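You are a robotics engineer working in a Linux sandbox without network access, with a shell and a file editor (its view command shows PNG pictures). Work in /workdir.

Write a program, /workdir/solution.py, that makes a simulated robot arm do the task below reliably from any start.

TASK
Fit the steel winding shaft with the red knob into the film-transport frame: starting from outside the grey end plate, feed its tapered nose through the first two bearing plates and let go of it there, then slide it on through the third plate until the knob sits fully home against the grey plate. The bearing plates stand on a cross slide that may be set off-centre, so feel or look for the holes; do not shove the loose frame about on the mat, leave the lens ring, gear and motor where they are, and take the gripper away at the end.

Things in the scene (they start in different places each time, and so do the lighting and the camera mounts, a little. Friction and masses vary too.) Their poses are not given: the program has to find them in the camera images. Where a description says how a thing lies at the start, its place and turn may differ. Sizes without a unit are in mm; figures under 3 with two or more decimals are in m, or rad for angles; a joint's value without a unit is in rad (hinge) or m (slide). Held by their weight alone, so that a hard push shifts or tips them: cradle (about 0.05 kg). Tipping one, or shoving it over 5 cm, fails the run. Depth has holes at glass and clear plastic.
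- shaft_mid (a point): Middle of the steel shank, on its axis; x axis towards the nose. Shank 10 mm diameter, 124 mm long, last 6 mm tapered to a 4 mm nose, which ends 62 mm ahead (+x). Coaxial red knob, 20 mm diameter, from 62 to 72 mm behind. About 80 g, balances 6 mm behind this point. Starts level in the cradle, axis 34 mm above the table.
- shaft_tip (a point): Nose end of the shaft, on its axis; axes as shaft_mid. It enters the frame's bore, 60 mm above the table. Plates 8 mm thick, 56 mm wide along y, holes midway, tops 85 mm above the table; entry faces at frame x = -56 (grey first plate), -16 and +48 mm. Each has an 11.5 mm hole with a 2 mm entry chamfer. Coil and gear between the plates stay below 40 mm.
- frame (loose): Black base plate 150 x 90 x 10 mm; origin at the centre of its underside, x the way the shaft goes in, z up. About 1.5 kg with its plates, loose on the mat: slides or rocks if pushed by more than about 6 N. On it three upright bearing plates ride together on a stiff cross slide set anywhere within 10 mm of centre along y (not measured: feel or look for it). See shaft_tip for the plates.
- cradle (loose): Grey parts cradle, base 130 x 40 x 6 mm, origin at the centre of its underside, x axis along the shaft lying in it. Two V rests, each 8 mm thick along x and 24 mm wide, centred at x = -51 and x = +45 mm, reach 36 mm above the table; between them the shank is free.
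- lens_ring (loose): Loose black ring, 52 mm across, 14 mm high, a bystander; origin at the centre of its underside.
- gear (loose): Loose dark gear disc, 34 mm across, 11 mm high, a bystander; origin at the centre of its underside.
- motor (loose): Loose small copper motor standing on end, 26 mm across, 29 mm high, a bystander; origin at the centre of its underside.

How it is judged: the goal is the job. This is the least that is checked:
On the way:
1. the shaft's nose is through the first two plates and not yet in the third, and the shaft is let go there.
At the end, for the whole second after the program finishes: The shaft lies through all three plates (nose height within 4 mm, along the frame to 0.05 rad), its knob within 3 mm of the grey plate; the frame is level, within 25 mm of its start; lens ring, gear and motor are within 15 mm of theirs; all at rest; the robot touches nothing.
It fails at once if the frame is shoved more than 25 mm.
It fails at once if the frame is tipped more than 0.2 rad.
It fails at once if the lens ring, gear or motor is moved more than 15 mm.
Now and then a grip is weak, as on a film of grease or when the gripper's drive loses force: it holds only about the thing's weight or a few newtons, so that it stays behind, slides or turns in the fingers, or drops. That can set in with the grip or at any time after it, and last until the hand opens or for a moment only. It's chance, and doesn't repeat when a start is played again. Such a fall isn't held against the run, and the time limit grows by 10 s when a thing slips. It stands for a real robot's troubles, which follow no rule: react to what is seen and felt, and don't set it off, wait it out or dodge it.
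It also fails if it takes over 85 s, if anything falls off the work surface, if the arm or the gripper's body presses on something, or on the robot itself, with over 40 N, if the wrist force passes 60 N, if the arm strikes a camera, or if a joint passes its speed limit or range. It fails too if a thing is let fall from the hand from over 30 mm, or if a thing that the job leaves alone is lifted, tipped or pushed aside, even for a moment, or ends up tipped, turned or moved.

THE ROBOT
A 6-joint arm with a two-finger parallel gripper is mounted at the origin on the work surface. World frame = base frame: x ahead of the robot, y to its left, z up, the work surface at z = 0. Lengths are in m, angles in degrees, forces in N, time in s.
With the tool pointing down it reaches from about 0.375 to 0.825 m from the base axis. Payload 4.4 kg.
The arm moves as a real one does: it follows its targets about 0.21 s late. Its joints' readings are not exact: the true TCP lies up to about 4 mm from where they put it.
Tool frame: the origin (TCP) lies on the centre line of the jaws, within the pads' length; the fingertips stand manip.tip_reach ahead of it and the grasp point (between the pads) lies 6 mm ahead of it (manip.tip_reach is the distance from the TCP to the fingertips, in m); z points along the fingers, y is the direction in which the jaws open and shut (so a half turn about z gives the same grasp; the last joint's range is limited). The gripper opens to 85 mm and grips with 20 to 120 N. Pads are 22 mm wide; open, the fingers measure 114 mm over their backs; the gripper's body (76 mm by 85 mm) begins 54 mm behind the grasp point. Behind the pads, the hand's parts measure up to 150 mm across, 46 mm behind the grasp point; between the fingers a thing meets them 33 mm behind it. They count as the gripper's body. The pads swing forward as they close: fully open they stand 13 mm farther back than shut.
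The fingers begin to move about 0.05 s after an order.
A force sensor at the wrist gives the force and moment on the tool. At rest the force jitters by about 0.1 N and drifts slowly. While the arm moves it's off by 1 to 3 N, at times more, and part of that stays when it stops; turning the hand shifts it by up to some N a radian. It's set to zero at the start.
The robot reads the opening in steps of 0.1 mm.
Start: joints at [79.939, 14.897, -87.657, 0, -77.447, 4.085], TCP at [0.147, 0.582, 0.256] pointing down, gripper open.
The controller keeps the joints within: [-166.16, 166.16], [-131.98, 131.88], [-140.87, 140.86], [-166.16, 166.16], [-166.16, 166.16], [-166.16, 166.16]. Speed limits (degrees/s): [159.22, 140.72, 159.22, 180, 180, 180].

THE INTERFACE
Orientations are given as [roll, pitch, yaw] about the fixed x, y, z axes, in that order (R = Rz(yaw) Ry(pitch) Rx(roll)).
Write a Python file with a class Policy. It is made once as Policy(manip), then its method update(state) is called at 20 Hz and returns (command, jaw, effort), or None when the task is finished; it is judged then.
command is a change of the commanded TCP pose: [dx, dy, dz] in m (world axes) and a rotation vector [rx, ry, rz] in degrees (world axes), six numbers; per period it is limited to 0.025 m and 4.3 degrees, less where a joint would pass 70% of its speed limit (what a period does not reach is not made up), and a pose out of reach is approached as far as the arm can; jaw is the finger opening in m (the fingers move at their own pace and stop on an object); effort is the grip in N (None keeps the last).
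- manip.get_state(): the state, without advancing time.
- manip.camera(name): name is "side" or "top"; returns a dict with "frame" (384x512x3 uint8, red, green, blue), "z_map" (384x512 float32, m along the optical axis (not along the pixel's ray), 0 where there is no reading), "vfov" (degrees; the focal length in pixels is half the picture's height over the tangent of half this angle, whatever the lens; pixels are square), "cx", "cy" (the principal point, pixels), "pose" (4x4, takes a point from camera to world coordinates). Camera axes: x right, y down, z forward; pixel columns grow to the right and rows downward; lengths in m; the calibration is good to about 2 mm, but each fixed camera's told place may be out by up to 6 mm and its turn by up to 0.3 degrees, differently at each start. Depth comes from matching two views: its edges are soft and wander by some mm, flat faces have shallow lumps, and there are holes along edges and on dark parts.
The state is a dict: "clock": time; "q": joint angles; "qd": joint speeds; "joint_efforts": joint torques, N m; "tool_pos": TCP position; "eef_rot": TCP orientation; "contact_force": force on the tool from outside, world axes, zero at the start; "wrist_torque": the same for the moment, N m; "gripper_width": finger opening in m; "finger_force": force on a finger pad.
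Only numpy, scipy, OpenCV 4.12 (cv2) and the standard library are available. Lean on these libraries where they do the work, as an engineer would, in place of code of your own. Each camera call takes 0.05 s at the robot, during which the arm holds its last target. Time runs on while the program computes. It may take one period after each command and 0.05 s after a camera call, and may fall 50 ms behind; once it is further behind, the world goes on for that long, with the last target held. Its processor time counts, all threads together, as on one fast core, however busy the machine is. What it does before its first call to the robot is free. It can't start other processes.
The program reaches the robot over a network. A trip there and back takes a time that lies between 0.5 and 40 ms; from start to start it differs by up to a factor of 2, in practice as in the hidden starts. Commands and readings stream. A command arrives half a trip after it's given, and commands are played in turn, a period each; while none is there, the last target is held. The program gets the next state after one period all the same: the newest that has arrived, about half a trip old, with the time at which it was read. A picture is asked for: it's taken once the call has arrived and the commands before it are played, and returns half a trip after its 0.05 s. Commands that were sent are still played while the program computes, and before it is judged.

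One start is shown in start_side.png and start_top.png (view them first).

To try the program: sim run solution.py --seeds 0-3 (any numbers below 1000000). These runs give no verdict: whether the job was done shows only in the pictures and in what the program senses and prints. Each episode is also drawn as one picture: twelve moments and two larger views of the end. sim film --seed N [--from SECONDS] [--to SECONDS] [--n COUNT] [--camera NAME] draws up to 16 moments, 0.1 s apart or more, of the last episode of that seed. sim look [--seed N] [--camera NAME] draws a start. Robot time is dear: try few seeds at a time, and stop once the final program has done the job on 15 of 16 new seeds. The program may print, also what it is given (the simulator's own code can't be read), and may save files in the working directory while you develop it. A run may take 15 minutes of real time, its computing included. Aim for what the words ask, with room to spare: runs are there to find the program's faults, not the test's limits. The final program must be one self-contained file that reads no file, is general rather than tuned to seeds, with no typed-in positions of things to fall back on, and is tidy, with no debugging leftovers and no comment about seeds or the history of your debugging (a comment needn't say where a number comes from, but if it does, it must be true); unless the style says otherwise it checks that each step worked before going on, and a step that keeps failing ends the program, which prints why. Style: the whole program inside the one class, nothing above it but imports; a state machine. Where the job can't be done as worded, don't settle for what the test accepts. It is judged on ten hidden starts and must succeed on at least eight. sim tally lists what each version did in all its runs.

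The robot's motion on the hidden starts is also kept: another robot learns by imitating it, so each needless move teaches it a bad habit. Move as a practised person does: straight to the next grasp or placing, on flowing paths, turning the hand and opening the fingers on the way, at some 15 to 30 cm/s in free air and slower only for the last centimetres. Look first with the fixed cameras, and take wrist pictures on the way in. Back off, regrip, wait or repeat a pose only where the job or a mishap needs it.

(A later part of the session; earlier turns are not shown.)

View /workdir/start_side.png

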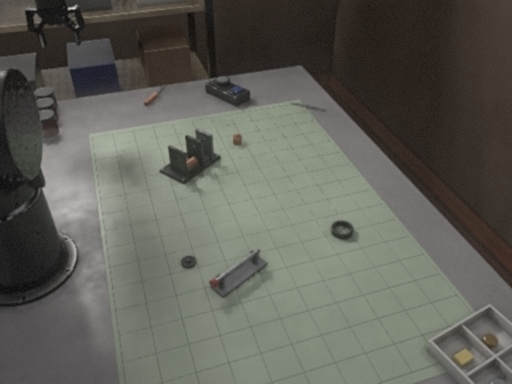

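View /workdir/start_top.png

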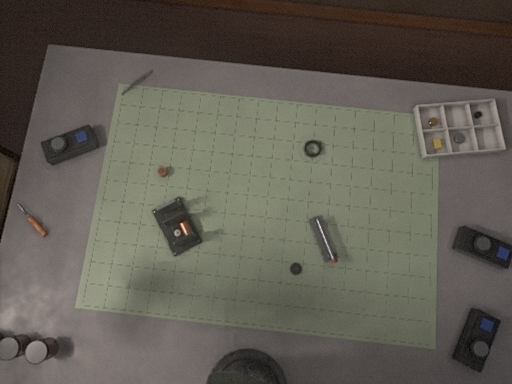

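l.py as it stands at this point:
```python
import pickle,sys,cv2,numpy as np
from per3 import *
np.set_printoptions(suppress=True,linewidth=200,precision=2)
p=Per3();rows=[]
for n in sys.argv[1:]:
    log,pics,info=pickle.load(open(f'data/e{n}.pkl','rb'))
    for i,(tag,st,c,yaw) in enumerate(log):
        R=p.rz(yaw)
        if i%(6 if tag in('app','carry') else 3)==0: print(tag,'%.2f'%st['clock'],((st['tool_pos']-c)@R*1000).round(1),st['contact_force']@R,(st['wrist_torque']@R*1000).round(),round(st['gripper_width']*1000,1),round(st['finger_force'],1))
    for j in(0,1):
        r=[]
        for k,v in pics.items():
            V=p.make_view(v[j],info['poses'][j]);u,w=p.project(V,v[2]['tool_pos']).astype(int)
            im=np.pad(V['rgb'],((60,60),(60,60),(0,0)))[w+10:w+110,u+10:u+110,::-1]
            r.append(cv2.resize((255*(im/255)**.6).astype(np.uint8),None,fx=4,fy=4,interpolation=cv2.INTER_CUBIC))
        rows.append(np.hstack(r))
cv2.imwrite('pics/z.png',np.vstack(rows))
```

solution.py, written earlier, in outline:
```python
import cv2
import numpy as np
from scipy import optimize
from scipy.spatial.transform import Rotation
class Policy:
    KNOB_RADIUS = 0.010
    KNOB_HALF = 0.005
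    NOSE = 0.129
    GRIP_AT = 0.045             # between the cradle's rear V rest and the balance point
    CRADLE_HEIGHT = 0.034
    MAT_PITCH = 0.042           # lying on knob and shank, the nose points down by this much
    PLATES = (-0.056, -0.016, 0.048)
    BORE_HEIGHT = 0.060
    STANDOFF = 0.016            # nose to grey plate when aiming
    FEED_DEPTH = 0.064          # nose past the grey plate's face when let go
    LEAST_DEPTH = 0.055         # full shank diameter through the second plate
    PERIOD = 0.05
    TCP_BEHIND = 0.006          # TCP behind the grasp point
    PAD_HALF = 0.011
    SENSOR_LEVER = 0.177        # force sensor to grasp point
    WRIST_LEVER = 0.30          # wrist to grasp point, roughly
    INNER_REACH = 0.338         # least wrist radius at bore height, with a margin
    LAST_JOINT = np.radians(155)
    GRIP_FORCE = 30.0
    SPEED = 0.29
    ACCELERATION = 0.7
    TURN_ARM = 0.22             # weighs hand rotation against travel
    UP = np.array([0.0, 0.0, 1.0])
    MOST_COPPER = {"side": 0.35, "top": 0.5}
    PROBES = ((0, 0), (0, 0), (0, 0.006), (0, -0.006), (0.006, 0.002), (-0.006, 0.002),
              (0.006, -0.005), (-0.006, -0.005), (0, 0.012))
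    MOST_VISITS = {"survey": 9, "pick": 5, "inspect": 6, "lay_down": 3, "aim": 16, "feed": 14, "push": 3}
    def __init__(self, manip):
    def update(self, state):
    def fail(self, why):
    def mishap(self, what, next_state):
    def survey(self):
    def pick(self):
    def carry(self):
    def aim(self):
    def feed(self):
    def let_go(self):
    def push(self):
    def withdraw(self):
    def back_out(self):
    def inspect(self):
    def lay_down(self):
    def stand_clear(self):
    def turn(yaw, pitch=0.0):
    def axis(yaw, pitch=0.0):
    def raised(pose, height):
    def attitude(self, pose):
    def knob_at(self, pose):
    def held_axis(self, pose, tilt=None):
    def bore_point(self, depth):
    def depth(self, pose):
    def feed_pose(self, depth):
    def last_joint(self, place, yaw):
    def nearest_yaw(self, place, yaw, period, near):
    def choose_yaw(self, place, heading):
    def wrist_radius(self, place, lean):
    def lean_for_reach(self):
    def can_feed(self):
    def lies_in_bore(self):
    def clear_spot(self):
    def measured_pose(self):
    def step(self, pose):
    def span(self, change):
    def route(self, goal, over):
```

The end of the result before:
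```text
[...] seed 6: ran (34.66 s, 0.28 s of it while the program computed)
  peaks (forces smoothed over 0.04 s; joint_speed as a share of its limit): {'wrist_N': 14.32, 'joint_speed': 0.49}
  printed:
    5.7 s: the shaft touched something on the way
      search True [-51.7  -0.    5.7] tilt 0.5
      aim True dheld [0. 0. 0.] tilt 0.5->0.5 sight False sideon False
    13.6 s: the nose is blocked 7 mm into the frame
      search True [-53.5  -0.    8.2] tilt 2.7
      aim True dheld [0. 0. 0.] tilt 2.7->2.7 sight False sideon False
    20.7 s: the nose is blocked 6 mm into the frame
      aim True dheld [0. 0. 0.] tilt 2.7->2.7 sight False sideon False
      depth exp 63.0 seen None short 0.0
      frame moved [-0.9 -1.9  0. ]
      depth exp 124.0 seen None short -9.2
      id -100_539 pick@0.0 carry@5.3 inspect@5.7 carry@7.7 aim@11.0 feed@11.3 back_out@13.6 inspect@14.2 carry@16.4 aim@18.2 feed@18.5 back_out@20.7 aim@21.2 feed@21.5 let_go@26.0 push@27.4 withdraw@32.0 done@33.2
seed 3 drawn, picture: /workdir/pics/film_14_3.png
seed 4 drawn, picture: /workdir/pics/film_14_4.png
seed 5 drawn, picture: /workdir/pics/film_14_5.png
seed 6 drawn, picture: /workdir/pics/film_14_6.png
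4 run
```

```bash
cd /workdir; ls -la data; ulimit -f; cat > l.py <<'E'
import pickle,sys,cv2,numpy as np
from solution import *
np.set_printoptions(suppress=True,linewidth=200,precision=2)
log,pics,cams=pickle.load(open(f'data/r{sys.argv[1]}.pkl','rb'))
class M: tip_reach=.025
p=Policy(M());p.cameras=cams
t0,t1=map(float,sys.argv[2:4]);k=int(sys.argv[4]) if len(sys.argv)>4 else 1
for tag,st,sn in log[::k]:
    if t0<=st['clock']<=t1:
        p.__dict__.update(sn);p.now=st;m=p.measured_pose();R=p.turn(p.pose[3]+(p.sense<0)*np.pi)
        rel=(m[:3]-p.bore_point(0))@p.turn(p.frame[2])*1000
        print(tag,'%.2f'%st['clock'],'rel',rel.round(1),'err',((m-p.pose)[:3]@R*1000).round(1),'d %.1f'%(p.depth(m)*1000) if p.held is not None else '','F',(st['contact_force']@R).round(1),'M',(st['wrist_torque']@R*1000).round(),round(st['gripper_width']*1000,1),round(st['finger_force'],1),'qd',abs(st['qd']).max().round(1))
E
python3 l.py -100_539 4.3 6; python3 l.py -100_539 11.3 14 2;  python3 l.py -100_539 21.5 32 4; python3 l.py 30_434 4.4 5.6 2
```

View /workdir/pics/film_14_4.png

```text
total 290304
drwxr-xr-x 2 agent agent     4096 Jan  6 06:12 .
drwxr-xr-x 4 agent agent     4096 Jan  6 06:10 ..
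-rw-r--r-- 1 agent agent 11013267 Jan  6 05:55 c0.pkl
-rw-r--r-- 1 agent agent 11013267 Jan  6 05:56 c1.pkl
-rw-r--r-- 1 agent agent 11013267 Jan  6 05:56 c2.pkl
-rw-r--r-- 1 agent agent 11013267 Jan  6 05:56 c3.pkl
-rw-r--r-- 1 agent agent 11013267 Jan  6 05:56 c4.pkl
-rw-r--r-- 1 agent agent 11013267 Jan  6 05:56 c5.pkl
-rw-r--r-- 1 agent agent 11013267 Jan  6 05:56 c6.pkl
-rw-r--r-- 1 agent agent 11013267 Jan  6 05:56 c7.pkl
-rw-r--r-- 1 agent agent 13933826 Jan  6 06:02 e342.pkl
-rw-r--r-- 1 agent agent 13975299 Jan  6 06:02 e80.pkl
-rw-r--r-- 1 agent agent 61813008 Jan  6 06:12 r-100_539.pkl
-rw-r--r-- 1 agent agent 67108864 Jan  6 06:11 r15_555.pkl
-rw-r--r-- 1 agent agent 52311295 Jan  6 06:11 r30_434.pkl
unlimited
pick 4.31 rel [462.  -11.1  20.1] err [ 3.1  8.  34.8]  F [ 0.1 -0.5  0.4] M [-37.  31.  11.] 36.0 0.0 qd 16.9
pick 4.36 rel [464.  -10.5  12.8] err [ 1.4  6.9 31.3]  F [ 0.5 -0.2  0.2] M [-2. 26.  6.] 36.0 0.0 qd 15.7
pick 4.41 rel [465.   -9.8   5.9] err [ 0.7  5.8 27.5]  F [ 0.  -0.1 -0.4] M [-27.  12.   9.] 36.0 0.0 qd 15.1
pick 4.46 rel [465.5  -9.   -0.4] err [ 0.5  4.9 22.7]  F [ 0.3 -0.3 -0.5] M [-19.  14.   6.] 36.0 0.0 qd 13.2
pick 4.51 rel [465.7  -8.4  -6.2] err [ 0.5  4.3 18.3]  F [-0.6 -0.5 -0.1] M [-14.   6.  10.] 36.0 0.0 qd 11.9
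pick 4.56 rel [465.9  -7.6 -11.2] err [ 0.5  3.5 14.8]  F [-0.3 -0.4 -0.2] M [-6. -5.  9.] 36.0 0.0 qd 10.4
pick 4.61 rel [466.1  -6.9 -15.2] err [ 0.6  2.8 10.8]  F [-0.3 -0.5  0. ] M [-25.   6.   3.] 36.0 0.0 qd 8.5
pick 4.66 rel [466.3  -6.2 -18.4] err [0.6 2.1 7.6]  F [-0.5 -0.4  0.1] M [-17.   1.  10.] 36.0 0.0 qd 6.6
pick 4.71 rel [466.5  -5.7 -20.9] err [0.6 1.5 5.1]  F [-0.3 -0.4  0. ] M [-27.   5.   7.] 31.2 0.0 qd 4.8
pick 4.76 rel [466.6  -5.3 -22.6] err [0.7 1.1 3.4]  F [-0.1 -0.7  0. ] M [-14.  10.  -8.] 26.3 0.0 qd 3.3
pick 4.81 rel [466.7  -5.  -23.6] err [0.7 0.8 2.4]  F [-0.  -0.6 -0.1] M [-13.   3.   1.] 26.0 0.0 qd 2.3
pick 4.86 rel [466.9  -4.8 -24. ] err [0.5 0.5 2. ]  F [-0.  -0.5 -0.1] M [-2.  1. 13.] 26.0 0.0 qd 1.3
pick 4.91 rel [467.2  -4.6 -24.1] err [0.3 0.2 1.9]  F [ 0.1 -0.4 -0. ] M [-9.  0. -3.] 26.0 0.0 qd 1.0
pick 4.96 rel [467.5  -4.4 -24.1] err [ 0.1 -0.1  1.9]  F [ 0.  -0.4  0.1] M [-5.  6.  6.] 26.0 0.0 qd 0.6
pick 5.01 rel [467.7  -4.2 -24. ] err [-0.  -0.3  2. ]  F [-0.  -0.4  0. ] M [-4.  6.  2.] 23.2 0.0 qd 0.2
pick 5.06 rel [467.8  -4.  -24. ] err [-0.  -0.5  2. ]  F [-0.1 -0.4  0.2] M [-11.   1.   4.] 20.3 0.0 qd 0.2
pick 5.11 rel [467.9  -3.9 -23.9] err [-0.1 -0.6  2.1]  F [-0.1 -0.5 -0.1] M [-5.  6. -8.] 17.3 0.0 qd 0.2
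pick 5.16 rel [467.6  -3.8 -24. ] err [ 0.1 -0.6  2. ]  F [-0.  -0.4 -0.1] M [-9.  0.  7.] 14.4 0.0 qd 1.3
pick 5.21 rel [467.5  -3.8 -24.1] err [ 0.3 -0.6  1.9]  F [-0.1 -0.4 -0. ] M [-1. -2. -4.] 11.2 0.0 qd 0.3
carry 5.26 rel [467.5  -3.9 -24.3] err [ 0.3 -0.6 -0.2] d 639.2 F [-0.   0.   8.9] M [ 77. -16.  35.] 8.7 29.4 qd 0.6
carry 5.31 rel [467.5  -3.8 -24.4] err [ 0.3 -0.6 -2.3] d 639.2 F [-0.1  1.9 14.4] M [389.  -7.  41.] 8.7 29.7 qd 0.5
carry 5.36 rel [467.5  -3.7 -24.4] err [ 0.3 -0.7 -6.2] d 639.2 F [-0.3  3.7 14.3] M [709.  33.  45.] 8.7 29.8 qd 0.4
carry 5.41 rel [467.6  -3.6 -24.4] err [  0.3  -0.8 -12. ] d 639.3 F [-0.4  2.9 11.2] M [539.  36.  49.] 8.7 29.5 qd 0.4
carry 5.46 rel [467.6  -3.6 -24.3] err [  0.3  -0.9 -19.7] d 639.3 F [-0.4  2.4  9.9] M [461.  33.  49.] 8.7 29.3 qd 0.1
carry 5.51 rel [467.6  -3.5 -24.3] err [  0.3  -1.  -29. ] d 639.3 F [-0.4  1.7  6.3] M [329.  25.  32.] 8.7 29.2 qd 0.3
carry 5.56 rel [467.5  -3.9 -23.7] err [  0.2  -0.4 -18.9] d 639.2 F [-0.5 -1.6 -0.7] M [-102.   13.   -8.] 8.7 29.2 qd 7.5
carry 5.61 rel [466.9  -5.9 -21.6] err [ 0.   1.9 -7.4] d 638.6 F [-0.1 -0.2 -1.2] M [-5. 14.  9.] 8.7 29.2 qd 14.3
carry 5.66 rel [466.5  -7.1 -17.5] err [-0.1  3.4  6.2] d 638.2 F [ 0.4  0.2 -0.7] M [52. 11. 19.] 8.7 29.2 qd 10.8
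inspect 5.71 rel [466.9  -5.6 -12.4] err [-0.1  1.8  9.5] d 638.7 F [ 0.1  0.2 -0.1] M [35.  6. 13.] 8.7 29.2 qd 9.3
inspect 5.76 rel [467.7  -3.1  -8.4] err [ 0.  -0.8 11.7] d 639.4 F [-0.2 -0.   0.9] M [-51.   6.  -7.] 8.7 29.2 qd 5.3
inspect 5.81 rel [467.9  -2.3  -7.1] err [ 0.1 -1.7  8.8] d 639.6 F [-0.3 -0.4  0.6] M [-11.  12.   2.] 8.7 29.2 qd 0.6
inspect 5.86 rel [468.2  -1.4  -8. ] err [ 0.2 -2.8  2. ] d 639.9 F [-0.1 -0.4 -0.2] M [-10.   6.   8.] 8.7 29.2 qd 6.7
inspect 5.91 rel [468.2  -0.8  -9.8] err [ 0.4 -3.5 -7.6] d 639.9 F [ 0.1 -1.  -0.5] M [-47.   1.   6.] 8.7 29.2 qd 4.5
inspect 5.96 rel [467.7  -1.6 -11.9] err [  0.6  -2.8 -19.1] d 639.4 F [ 0.2 -0.2 -0.8] M [23.  4. 17.] 8.7 29.2 qd 3.9
feed 11.33 rel [-93.9   0.8  -2.5] err [-1.2  0.8  2.7] d -16.6 F [ 4.5 -0.8 -0.5] M [ -43. -125.  147.] 8.7 29.2 qd 0.6
feed 11.55 rel [-94.1   1.   -2.7] err [-5.5  1.   2.4] d -16.9 F [ 4.6 -0.8 -0.2] M [ -37. -120.  144.] 8.7 29.2 qd 0.3
feed 11.65 rel [-93.7   0.5  -3.7] err [-8.4  0.5  1.5] d -16.4 F [ 4.7 -0.6 -0.4] M [ -24. -108.  152.] 8.7 29.2 qd 1.7
feed 11.75 rel [-92.1  -1.5  -5.8] err [-6.8 -1.5 -0.7] d -14.8 F [ 4.4 -0.4 -0.2] M [ -29. -107.  150.] 8.7 29.2 qd 3.8
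feed 11.85 rel [-89.   -3.5  -8.6] err [-5.3 -3.5 -3.4] d -11.7 F [ 4.5 -0.5 -0.5] M [ -45. -112.  140.] 8.7 29.2 qd 3.1
feed 11.95 rel [-86.1  -3.5  -9.5] err [-3.8 -3.5 -4.3] d -8.9 F [ 5.  -1.  -0.9] M [ -48. -128.  145.] 8.7 29.2 qd 2.1
feed 12.05 rel [-84.7  -1.9  -7.8] err [-3.5 -1.9 -2.6] d -7.4 F [ 4.6 -1.2 -0.6] M [ -28. -114.  144.] 8.7 29.2 qd 2.7
feed 12.15 rel [-83.7  -0.4  -5.6] err [-3.6 -0.4 -0.3] d -6.4 F [ 4.5 -0.9 -0.4] M [ -21. -120.  159.] 8.7 29.2 qd 2.7
feed 12.25 rel [-82.5   0.2  -4.2] err [-3.4  0.2  1. ] d -5.2 F [ 4.9 -0.9 -0.6] M [ -31. -115.  151.] 8.7 29.2 qd 1.6
feed 12.35 rel [-81.2   0.3  -4. ] err [-3.1  0.3  1.2] d -3.9 F [ 5.  -0.7 -0.2] M [ -40. -131.  162.] 8.7 29.2 qd 1.3
feed 12.45 rel [-80.    0.1  -4.5] err [-2.9  0.1  0.8] d -2.7 F [ 4.6 -1.  -0.4] M [ -44. -128.  151.] 8.7 29.2 qd 1.0
feed 12.55 rel [-78.9  -0.1  -4.9] err [-2.8 -0.1  0.3] d -1.6 F [ 4.6 -0.7 -0.2] M [ -40. -120.  138.] 8.7 29.2 qd 1.1
feed 12.65 rel [-77.8  -0.1  -5.1] err [-2.7 -0.1  0.1] d -0.5 F [ 4.7 -0.8 -0.3] M [ -38. -115.  146.] 8.7 29.2 qd 0.9
feed 12.75 rel [-76.8  -0.   -4.9] err [-2.8 -0.   0.3] d 0.4 F [ 4.7 -1.  -0.6] M [ -24. -122.  149.] 8.7 29.2 qd 1.0
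feed 12.85 rel [-75.9   0.   -4.7] err [-2.8  0.   0.6] d 1.4 F [ 4.7 -1.1 -0.7] M [ -29. -121.  143.] 8.7 29.2 qd 1.1
feed 12.95 rel [-75.    0.1  -4.5] err [-2.9  0.1  0.7] d 2.3 F [ 4.4 -0.8 -0.5] M [ -30. -117.  143.] 8.7 29.2 qd 1.1
feed 13.05 rel [-74.    0.1  -4.5] err [-2.9  0.1  0.8] d 3.3 F [ 4.4 -0.6 -0.9] M [ -26. -119.  147.] 8.7 29.2 qd 1.1
feed 13.15 rel [-72.9   0.1  -4.6] err [-2.8  0.1  0.7] d 4.4 F [ 4.2 -0.7 -0.9] M [ -27. -115.  140.] 8.7 29.2 qd 1.1
feed 13.25 rel [-72.    0.1  -4.7] err [-2.3  0.1  0.7] d 5.3 F [ 0.5 -1.3 -0.9] M [-98. 625. 109.] 8.7 29.2 qd 0.9
feed 13.35 rel [-71.2   0.2  -4.7] err [-1.2  0.2  0.8] d 6.0 F [ 1.3 -0.7 -0.8] M [ -7. 485. 152.] 8.7 29.2 qd 0.9
feed 13.45 rel [-70.6   0.1  -4.6] err [-0.2  0.1  0.9] d 6.7 F [ 1.4 -0.6 -0.9] M [ 22. 466. 167.] 8.7 29.2 qd 0.4
feed 13.55 rel [-70.5   0.1  -4.6] err [0.2 0.1 1. ] d 6.8 F [ 1.3 -0.8 -0.9] M [ 10. 482. 160.] 8.7 29.2 qd 0.1
back_out 13.65 rel [-70.4   0.2  -4.6] err [3.2 0.1 1. ] d 6.9 F [ 1.3 -0.6 -0.8] M [ 15. 482. 171.] 8.7 29.2 qd 0.1
back_out 13.75 rel [-70.4   0.1  -4.6] err [8.  0.1 1. ] d 6.9 F [ 1.3 -0.6 -0.7] M [ 15. 476. 163.] 8.7 29.2 qd 0.1
back_out 13.85 rel [-70.4   0.1  -4.6] err [12.8  0.1  1. ] d 6.8 F [ 1.3 -0.5 -0.8] M [ 27. 471. 169.] 8.7 29.2 qd 2.8
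back_out 13.95 rel [-72.1   0.1  -4.6] err [15.9  0.1  1. ] d 5.2 F [ 5.2 -1.2 -0.9] M [ -47. -179.  158.] 8.7 29.2 qd 3.6
feed 21.71 rel [-90.4  -0.3  -6.6] err [-2.8 -0.3 -3.7] d -15.2 F [ 4.4 -1.  -0.2] M [-42. -82. 146.] 8.7 29.2 qd 0.2
feed 21.91 rel [-90.3  -0.4  -5.5] err [-7.1 -0.4 -5.8] d -15.1 F [ 4.2 -1.1 -0.4] M [-56. -92. 149.] 8.7 29.2 qd 2.3
feed 22.11 rel [-89.3   2.    2.7] err [-8.4  2.   2.4] d -14.1 F [ 4.3 -1.2 -0.5] M [-31. -73. 136.] 8.7 29.2 qd 4.7
feed 22.31 rel [-83.2   0.8   2.7] err [-4.7  0.8  2.4] d -8.1 F [ 4.4 -1.6 -0.4] M [ -47. -102.  147.] 8.7 29.2 qd 2.2
feed 22.51 rel [-79.   -0.4   0.4] err [-2.5 -0.4  0. ] d -3.8 F [ 4.6 -1.1 -0.7] M [-47. -96. 142.] 8.7 29.2 qd 1.3
feed 22.71 rel [-76.6  -0.7   0.6] err [-2.1 -0.7  0.2] d -1.4 F [ 4.1 -1.2 -0.8] M [-32. -83. 137.] 8.7 29.2 qd 1.3
feed 22.91 rel [-74.5  -0.8   1.4] err [-2.  -0.8  1. ] d 0.7 F [ 4.2 -1.  -0.5] M [-34. -79. 143.] 8.7 29.2 qd 1.1
feed 23.11 rel [-73.   -0.3   1. ] err [-2.5 -0.3  0.6] d 2.2 F [ 4.5 -1.1 -0.4] M [-40. -91. 142.] 8.7 29.2 qd 1.0
feed 23.31 rel [-71.1  -0.1   0.8] err [-2.7 -0.1  0.5] d 4.0 F [ 4.5 -1.2 -0.6] M [-44. -92. 146.] 8.7 29.2 qd 1.1
feed 23.51 rel [-69.3   0.    1. ] err [-3.2 -0.   0.6] d 5.9 F [ 4.6 -1.  -0.3] M [-44. -90. 145.] 8.7 29.2 qd 1.1
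feed 23.71 rel [-67.2   0.1   1. ] err [-5.7  0.   0.6] d 8.0 F [ 3.9 -0.3 -0.9] M [ 95.  81. 217.] 8.7 29.2 qd 1.6
feed 23.91 rel [-63.3   0.2   0.8] err [-7.7 -0.5  0.8] d 11.9 F [ 2.7  0.7 -1.9] M [262. 298. 272.] 8.7 29.4 qd 2.7
feed 24.11 rel [-57.4   0.3   0.7] err [-8.9 -0.8  1.2] d 17.8 F [ 3.9  0.5 -2. ] M [160.  91. 229.] 8.7 29.3 qd 2.9
feed 24.31 rel [-51.    0.8   0.3] err [-9.4 -0.5  0.9] d 24.2 F [ 4.1 -0.2 -1.1] M [ 50. -27. 162.] 8.7 29.2 qd 3.2
feed 24.51 rel [-44.1   0.9  -0.1] err [-7.5 -0.4  0.5] d 31.1 F [ 4.4 -1.  -0.7] M [-34. -97. 141.] 8.7 29.2 qd 3.2
feed 24.71 rel [-38.7   0.9   0. ] err [-5.4 -0.4  0.7] d 36.5 F [ 4.6 -1.3 -0.3] M [-45. -93. 143.] 8.7 29.2 qd 2.1
feed 24.91 rel [-35.2   0.9  -0.1] err [-5.  -0.3  0.5] d 40.0 F [ 4.3 -0.6 -0.4] M [-38. -76. 140.] 8.7 29.2 qd 1.4
feed 25.11 rel [-31.9   0.8  -0.4] err [-5.2 -0.5  0.2] d 43.3 F [ 3.9 -0.7  0. ] M [-13. -71. 144.] 8.7 29.2 qd 1.8
feed 25.31 rel [-28.1   1.2  -0.1] err [-7.  -0.1  0.4] d 47.1 F [ 4.2 -0.9  0.1] M [-53. -73. 136.] 8.7 29.2 qd 1.7
feed 25.51 rel [-23.1   1.3  -0.1] err [-7.9 -0.   0.4] d 52.1 F [ 4.4 -0.7 -0.6] M [-34. -79. 132.] 8.7 29.2 qd 2.7
feed 25.71 rel [-17.3   1.3   0.1] err [-5.9 -0.   0.7] d 57.9 F [ 4.4 -1.  -1. ] M [-25. -27. 145.] 8.7 29.2 qd 2.6
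feed 25.91 rel [-12.9   1.4   0.3] err [-2.1  0.1  0.8] d 62.3 F [ 4.4 -0.7 -0.6] M [-30. -26. 146.] 8.7 29.2 qd 1.7
let_go 26.18 rel [-11.3   1.4   0.1] err [0.8 0.1 0.7]  F [ 4.5 -0.9  0.1] M [-42. -96. 147.] 20.7 0.0 qd 0.1
let_go 26.38 rel [-11.3   1.3   0.1] err [19.6  0.   0.7]  F [ 4.4 -1.1  0.1] M [-38. -91. 137.] 32.0 0.0 qd 0.1
let_go 26.57 rel [-21.5   2.    1.3] err [38.3  0.7  1.8]  F [ 4.9 -0.3  0.2] M [  -9. -123.  141.] 32.0 0.0 qd 11.8
let_go 26.77 rel [-51.8   3.5   1.5] err [29.1  2.2  2. ]  F [ 3.9 -0.5  1.4] M [-26. -83. 147.] 32.0 0.0 qd 15.9
let_go 26.98 rel [-74.2   1.4  -2.8] err [15.1  0.1 -2.3]  F [ 4.1 -0.9 -0.3] M [-33. -84. 144.] 32.0 0.0 qd 8.9
let_go 27.18 rel [-86.3   1.7  -0.6] err [ 3.   0.4 -0. ]  F [ 4.2 -0.4  0.3] M [-32. -86. 145.] 32.0 0.0 qd 3.3
let_go 27.38 rel [-88.8   1.9   1. ] err [0.4 0.6 1.6]  F [ 4.6 -0.9  0.1] M [-39. -92. 145.] 12.4 0.0 qd 0.5
push 27.57 rel [-89.2   1.8   1. ] err [-1.2  0.4  1.5]  F [ 4.3 -0.7  0.4] M [-40. -90. 137.] 0.0 0.0 qd 0.5
push 27.77 rel [-89.2   1.5   0.2] err [-8.4  0.2  0.7]  F [ 4.5 -0.9  0.4] M [-37. -98. 149.] 0.0 0.0 qd 0.1
push 27.98 rel [-87.3   1.1  -0.5] err [-18.3  -0.2   0.1]  F [ 4.6 -0.6  0.4] M [-27. -56. 140.] 0.0 0.0 qd 4.2
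push 28.18 rel [-73.   -0.7  -2.1] err [-15.9  -2.   -1.5]  F [ 3.9 -1.   0.3] M [-43. -54. 134.] 0.0 0.1 qd 8.1
push 28.38 rel [-61.5   1.2   1.3] err [-12.4  -0.1   1.9]  F [ 4.4 -0.3  0.5] M [-27. -85. 139.] 0.0 0.0 qd 5.5
push 28.57 rel [-52.3   1.1   0.6] err [-8.  -0.2  1.2]  F [ 4.4 -1.   0.4] M [-39. -72. 150.] 0.0 0.1 qd 4.0
push 28.77 rel [-46.5   0.6  -0.7] err [-6.5 -0.7 -0.1]  F [ 4.1 -0.9 -0.1] M [-34. -64. 146.] 0.0 0.1 qd 2.3
push 28.98 rel [-42.3   0.7  -0.4] err [-6.4 -0.6  0.2]  F [ 4.2 -1.1 -0.2] M [-30. -79. 144.] 0.0 0.1 qd 2.1
push 29.18 rel [-37.7   1.2   0.1] err [-5.8 -0.1  0.6]  F [ 4.4 -0.8 -0.2] M [-38. -77. 148.] 0.0 0.1 qd 2.1
push 29.38 rel [-33.5   1.3   0. ] err [-4.7 -0.   0.6]  F [ 4.1 -1.1  0.1] M [-44. -69. 142.] 0.0 0.1 qd 1.8
push 29.57 rel [-30.    1.3   0. ] err [-3.3 -0.   0.6]  F [ 3.8 -0.6  0.1] M [-23. -69. 138.] 0.0 0.1 qd 1.3
push 29.77 rel [-27.6   1.3   0. ] err [-2.5  0.   0.6]  F [ 4.6 -0.9  0.1] M [-41. -69. 136.] 0.0 0.1 qd 1.0
push 29.98 rel [-25.9   1.3  -0. ] err [-2.2 -0.   0.5]  F [ 4.1 -0.9  0.5] M [-55. -66. 142.] 0.0 0.1 qd 0.6
push 30.18 rel [-24.5   1.3  -0. ] err [-2.2 -0.   0.5]  F [ 4.1 -1.1  0.1] M [-51. -57. 136.] 0.0 0.1 qd 0.7
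push 30.38 rel [-23.1   1.3   0. ] err [-2.1 -0.   0.6]  F [ 4.6 -1.1  0. ] M [-39. -75. 144.] 0.0 0.1 qd 0.7
push 30.57 rel [-21.7   1.3   0. ] err [-2.1  0.   0.6]  F [ 4.2 -1.2  0. ] M [-42. -65. 142.] 0.0 0.1 qd 0.6
push 30.77 rel [-20.3   1.3   0. ] err [-2.1  0.   0.6]  F [ 4.3 -1.   0.1] M [-34. -76. 138.] 0.0 0.1 qd 0.6
push 30.98 rel [-18.9   1.3   0. ] err [-2.1  0.   0.6]  F [ 4.2 -0.9  0.2] M [-52. -63. 146.] 0.0 0.1 qd 0.8
push 31.18 rel [-17.5   1.3   0. ] err [-2.1 -0.   0.6]  F [ 4.4 -0.9  0.1] M [-51. -58. 139.] 0.0 0.1 qd 0.6
push 31.38 rel [-16.1   1.3   0. ] err [-2.1 -0.   0.6]  F [ 4.1 -1.3  0.5] M [-43. -57. 144.] 0.0 0.1 qd 0.7
push 31.57 rel [-14.7   1.3   0. ] err [-2.1  0.   0.6]  F [ 4.4 -1.2 -0.1] M [-52. -74. 154.] 0.0 0.1 qd 0.6
push 31.77 rel [-13.3   1.3   0. ] err [-2.1 -0.   0.6]  F [ 4.4 -1.2 -0.1] M [-44. -79. 148.] 0.0 0.1 qd 0.7
push 31.98 rel [-12.1   1.4   0.1] err [-1.6  0.1  0.6]  F [ 0.9 -1.3 -0.8] M [-35. 563. 158.] -0.0 1.7 qd 0.7
pick 4.46 rel [-167.3 -292.9  -13.7] err [ 0.7  0.8 12.3]  F [-0.3  0.2 -0.1] M [ -1. -83.   6.] 36.0 0.0 qd 10.3
pick 4.56 rel [-167.3 -293.1  -20.1] err [0.6 0.7 5.9]  F [-0.1  0.1 -0.9] M [ 10. -89.   2.] 31.2 0.0 qd 6.4
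pick 4.66 rel [-167.3 -293.3  -23.4] err [0.5 0.4 2.6]  F [ 0.1  0.1 -0.4] M [  2. -97.  -5.] 26.0 0.0 qd 2.6
pick 4.76 rel [-166.9 -293.8  -24.2] err [ 0.4 -0.2  1.8]  F [ 0.1  0.2 -0.5] M [  6. -89.  -2.] 26.0 0.0 qd 1.2
pick 4.86 rel [-166.7 -294.3  -24.1] err [ 0.4 -0.7  1.9]  F [ 0.1  0.2 -0.3] M [ 13. -90.  -3.] 23.2 0.0 qd 0.6
pick 4.96 rel [-166.6 -294.4  -24.1] err [ 0.4 -0.8  1.9]  F [-0.1  0.2 -0.3] M [ 17. -92.   9.] 17.3 0.0 qd 0.2
pick 5.06 rel [-166.6 -294.4  -24.1] err [ 0.4 -0.9  1.9]  F [-0.1 -0.  -0.2] M [ -0. -76.  -0.] 11.2 0.0 qd 0.2
carry 5.16 rel [-166.6 -294.4  -24.2] err [ 0.3 -0.8 -2. ] d -73.7 F [ 1.1 -1.3  6.6] M [-231. -168.   -4.] 8.7 29.6 qd 0.3
inspect 5.26 rel [-166.7 -294.4  -24.4] err [-0.   0.  -1.8] d -73.8 F [ 2.2 -2.5 12.4] M [-472. -195.   21.] 8.7 30.1 qd 0.1
inspect 5.36 rel [-166.7 -294.4  -24.4] err [-0.  -0.  -7.6] d -73.8 F [ 2.2 -2.5 12.3] M [-482. -191.   27.] 8.7 30.1 qd 0.2
inspect 5.46 rel [-166.7 -294.4  -24.4] err [  0.   0. -21.] d -73.8 F [ 2.1 -2.5 12.4] M [-483. -188.   22.] 8.7 30.1 qd 0.2
inspect 5.56 rel [-168.3 -292.9  -23.4] err [ -0.3   1.5 -19.4] d -75.4 F [ 0.1 -1.  -1.9] M [ -49. -125.    7.] 8.7 29.2 qd 11.8
```

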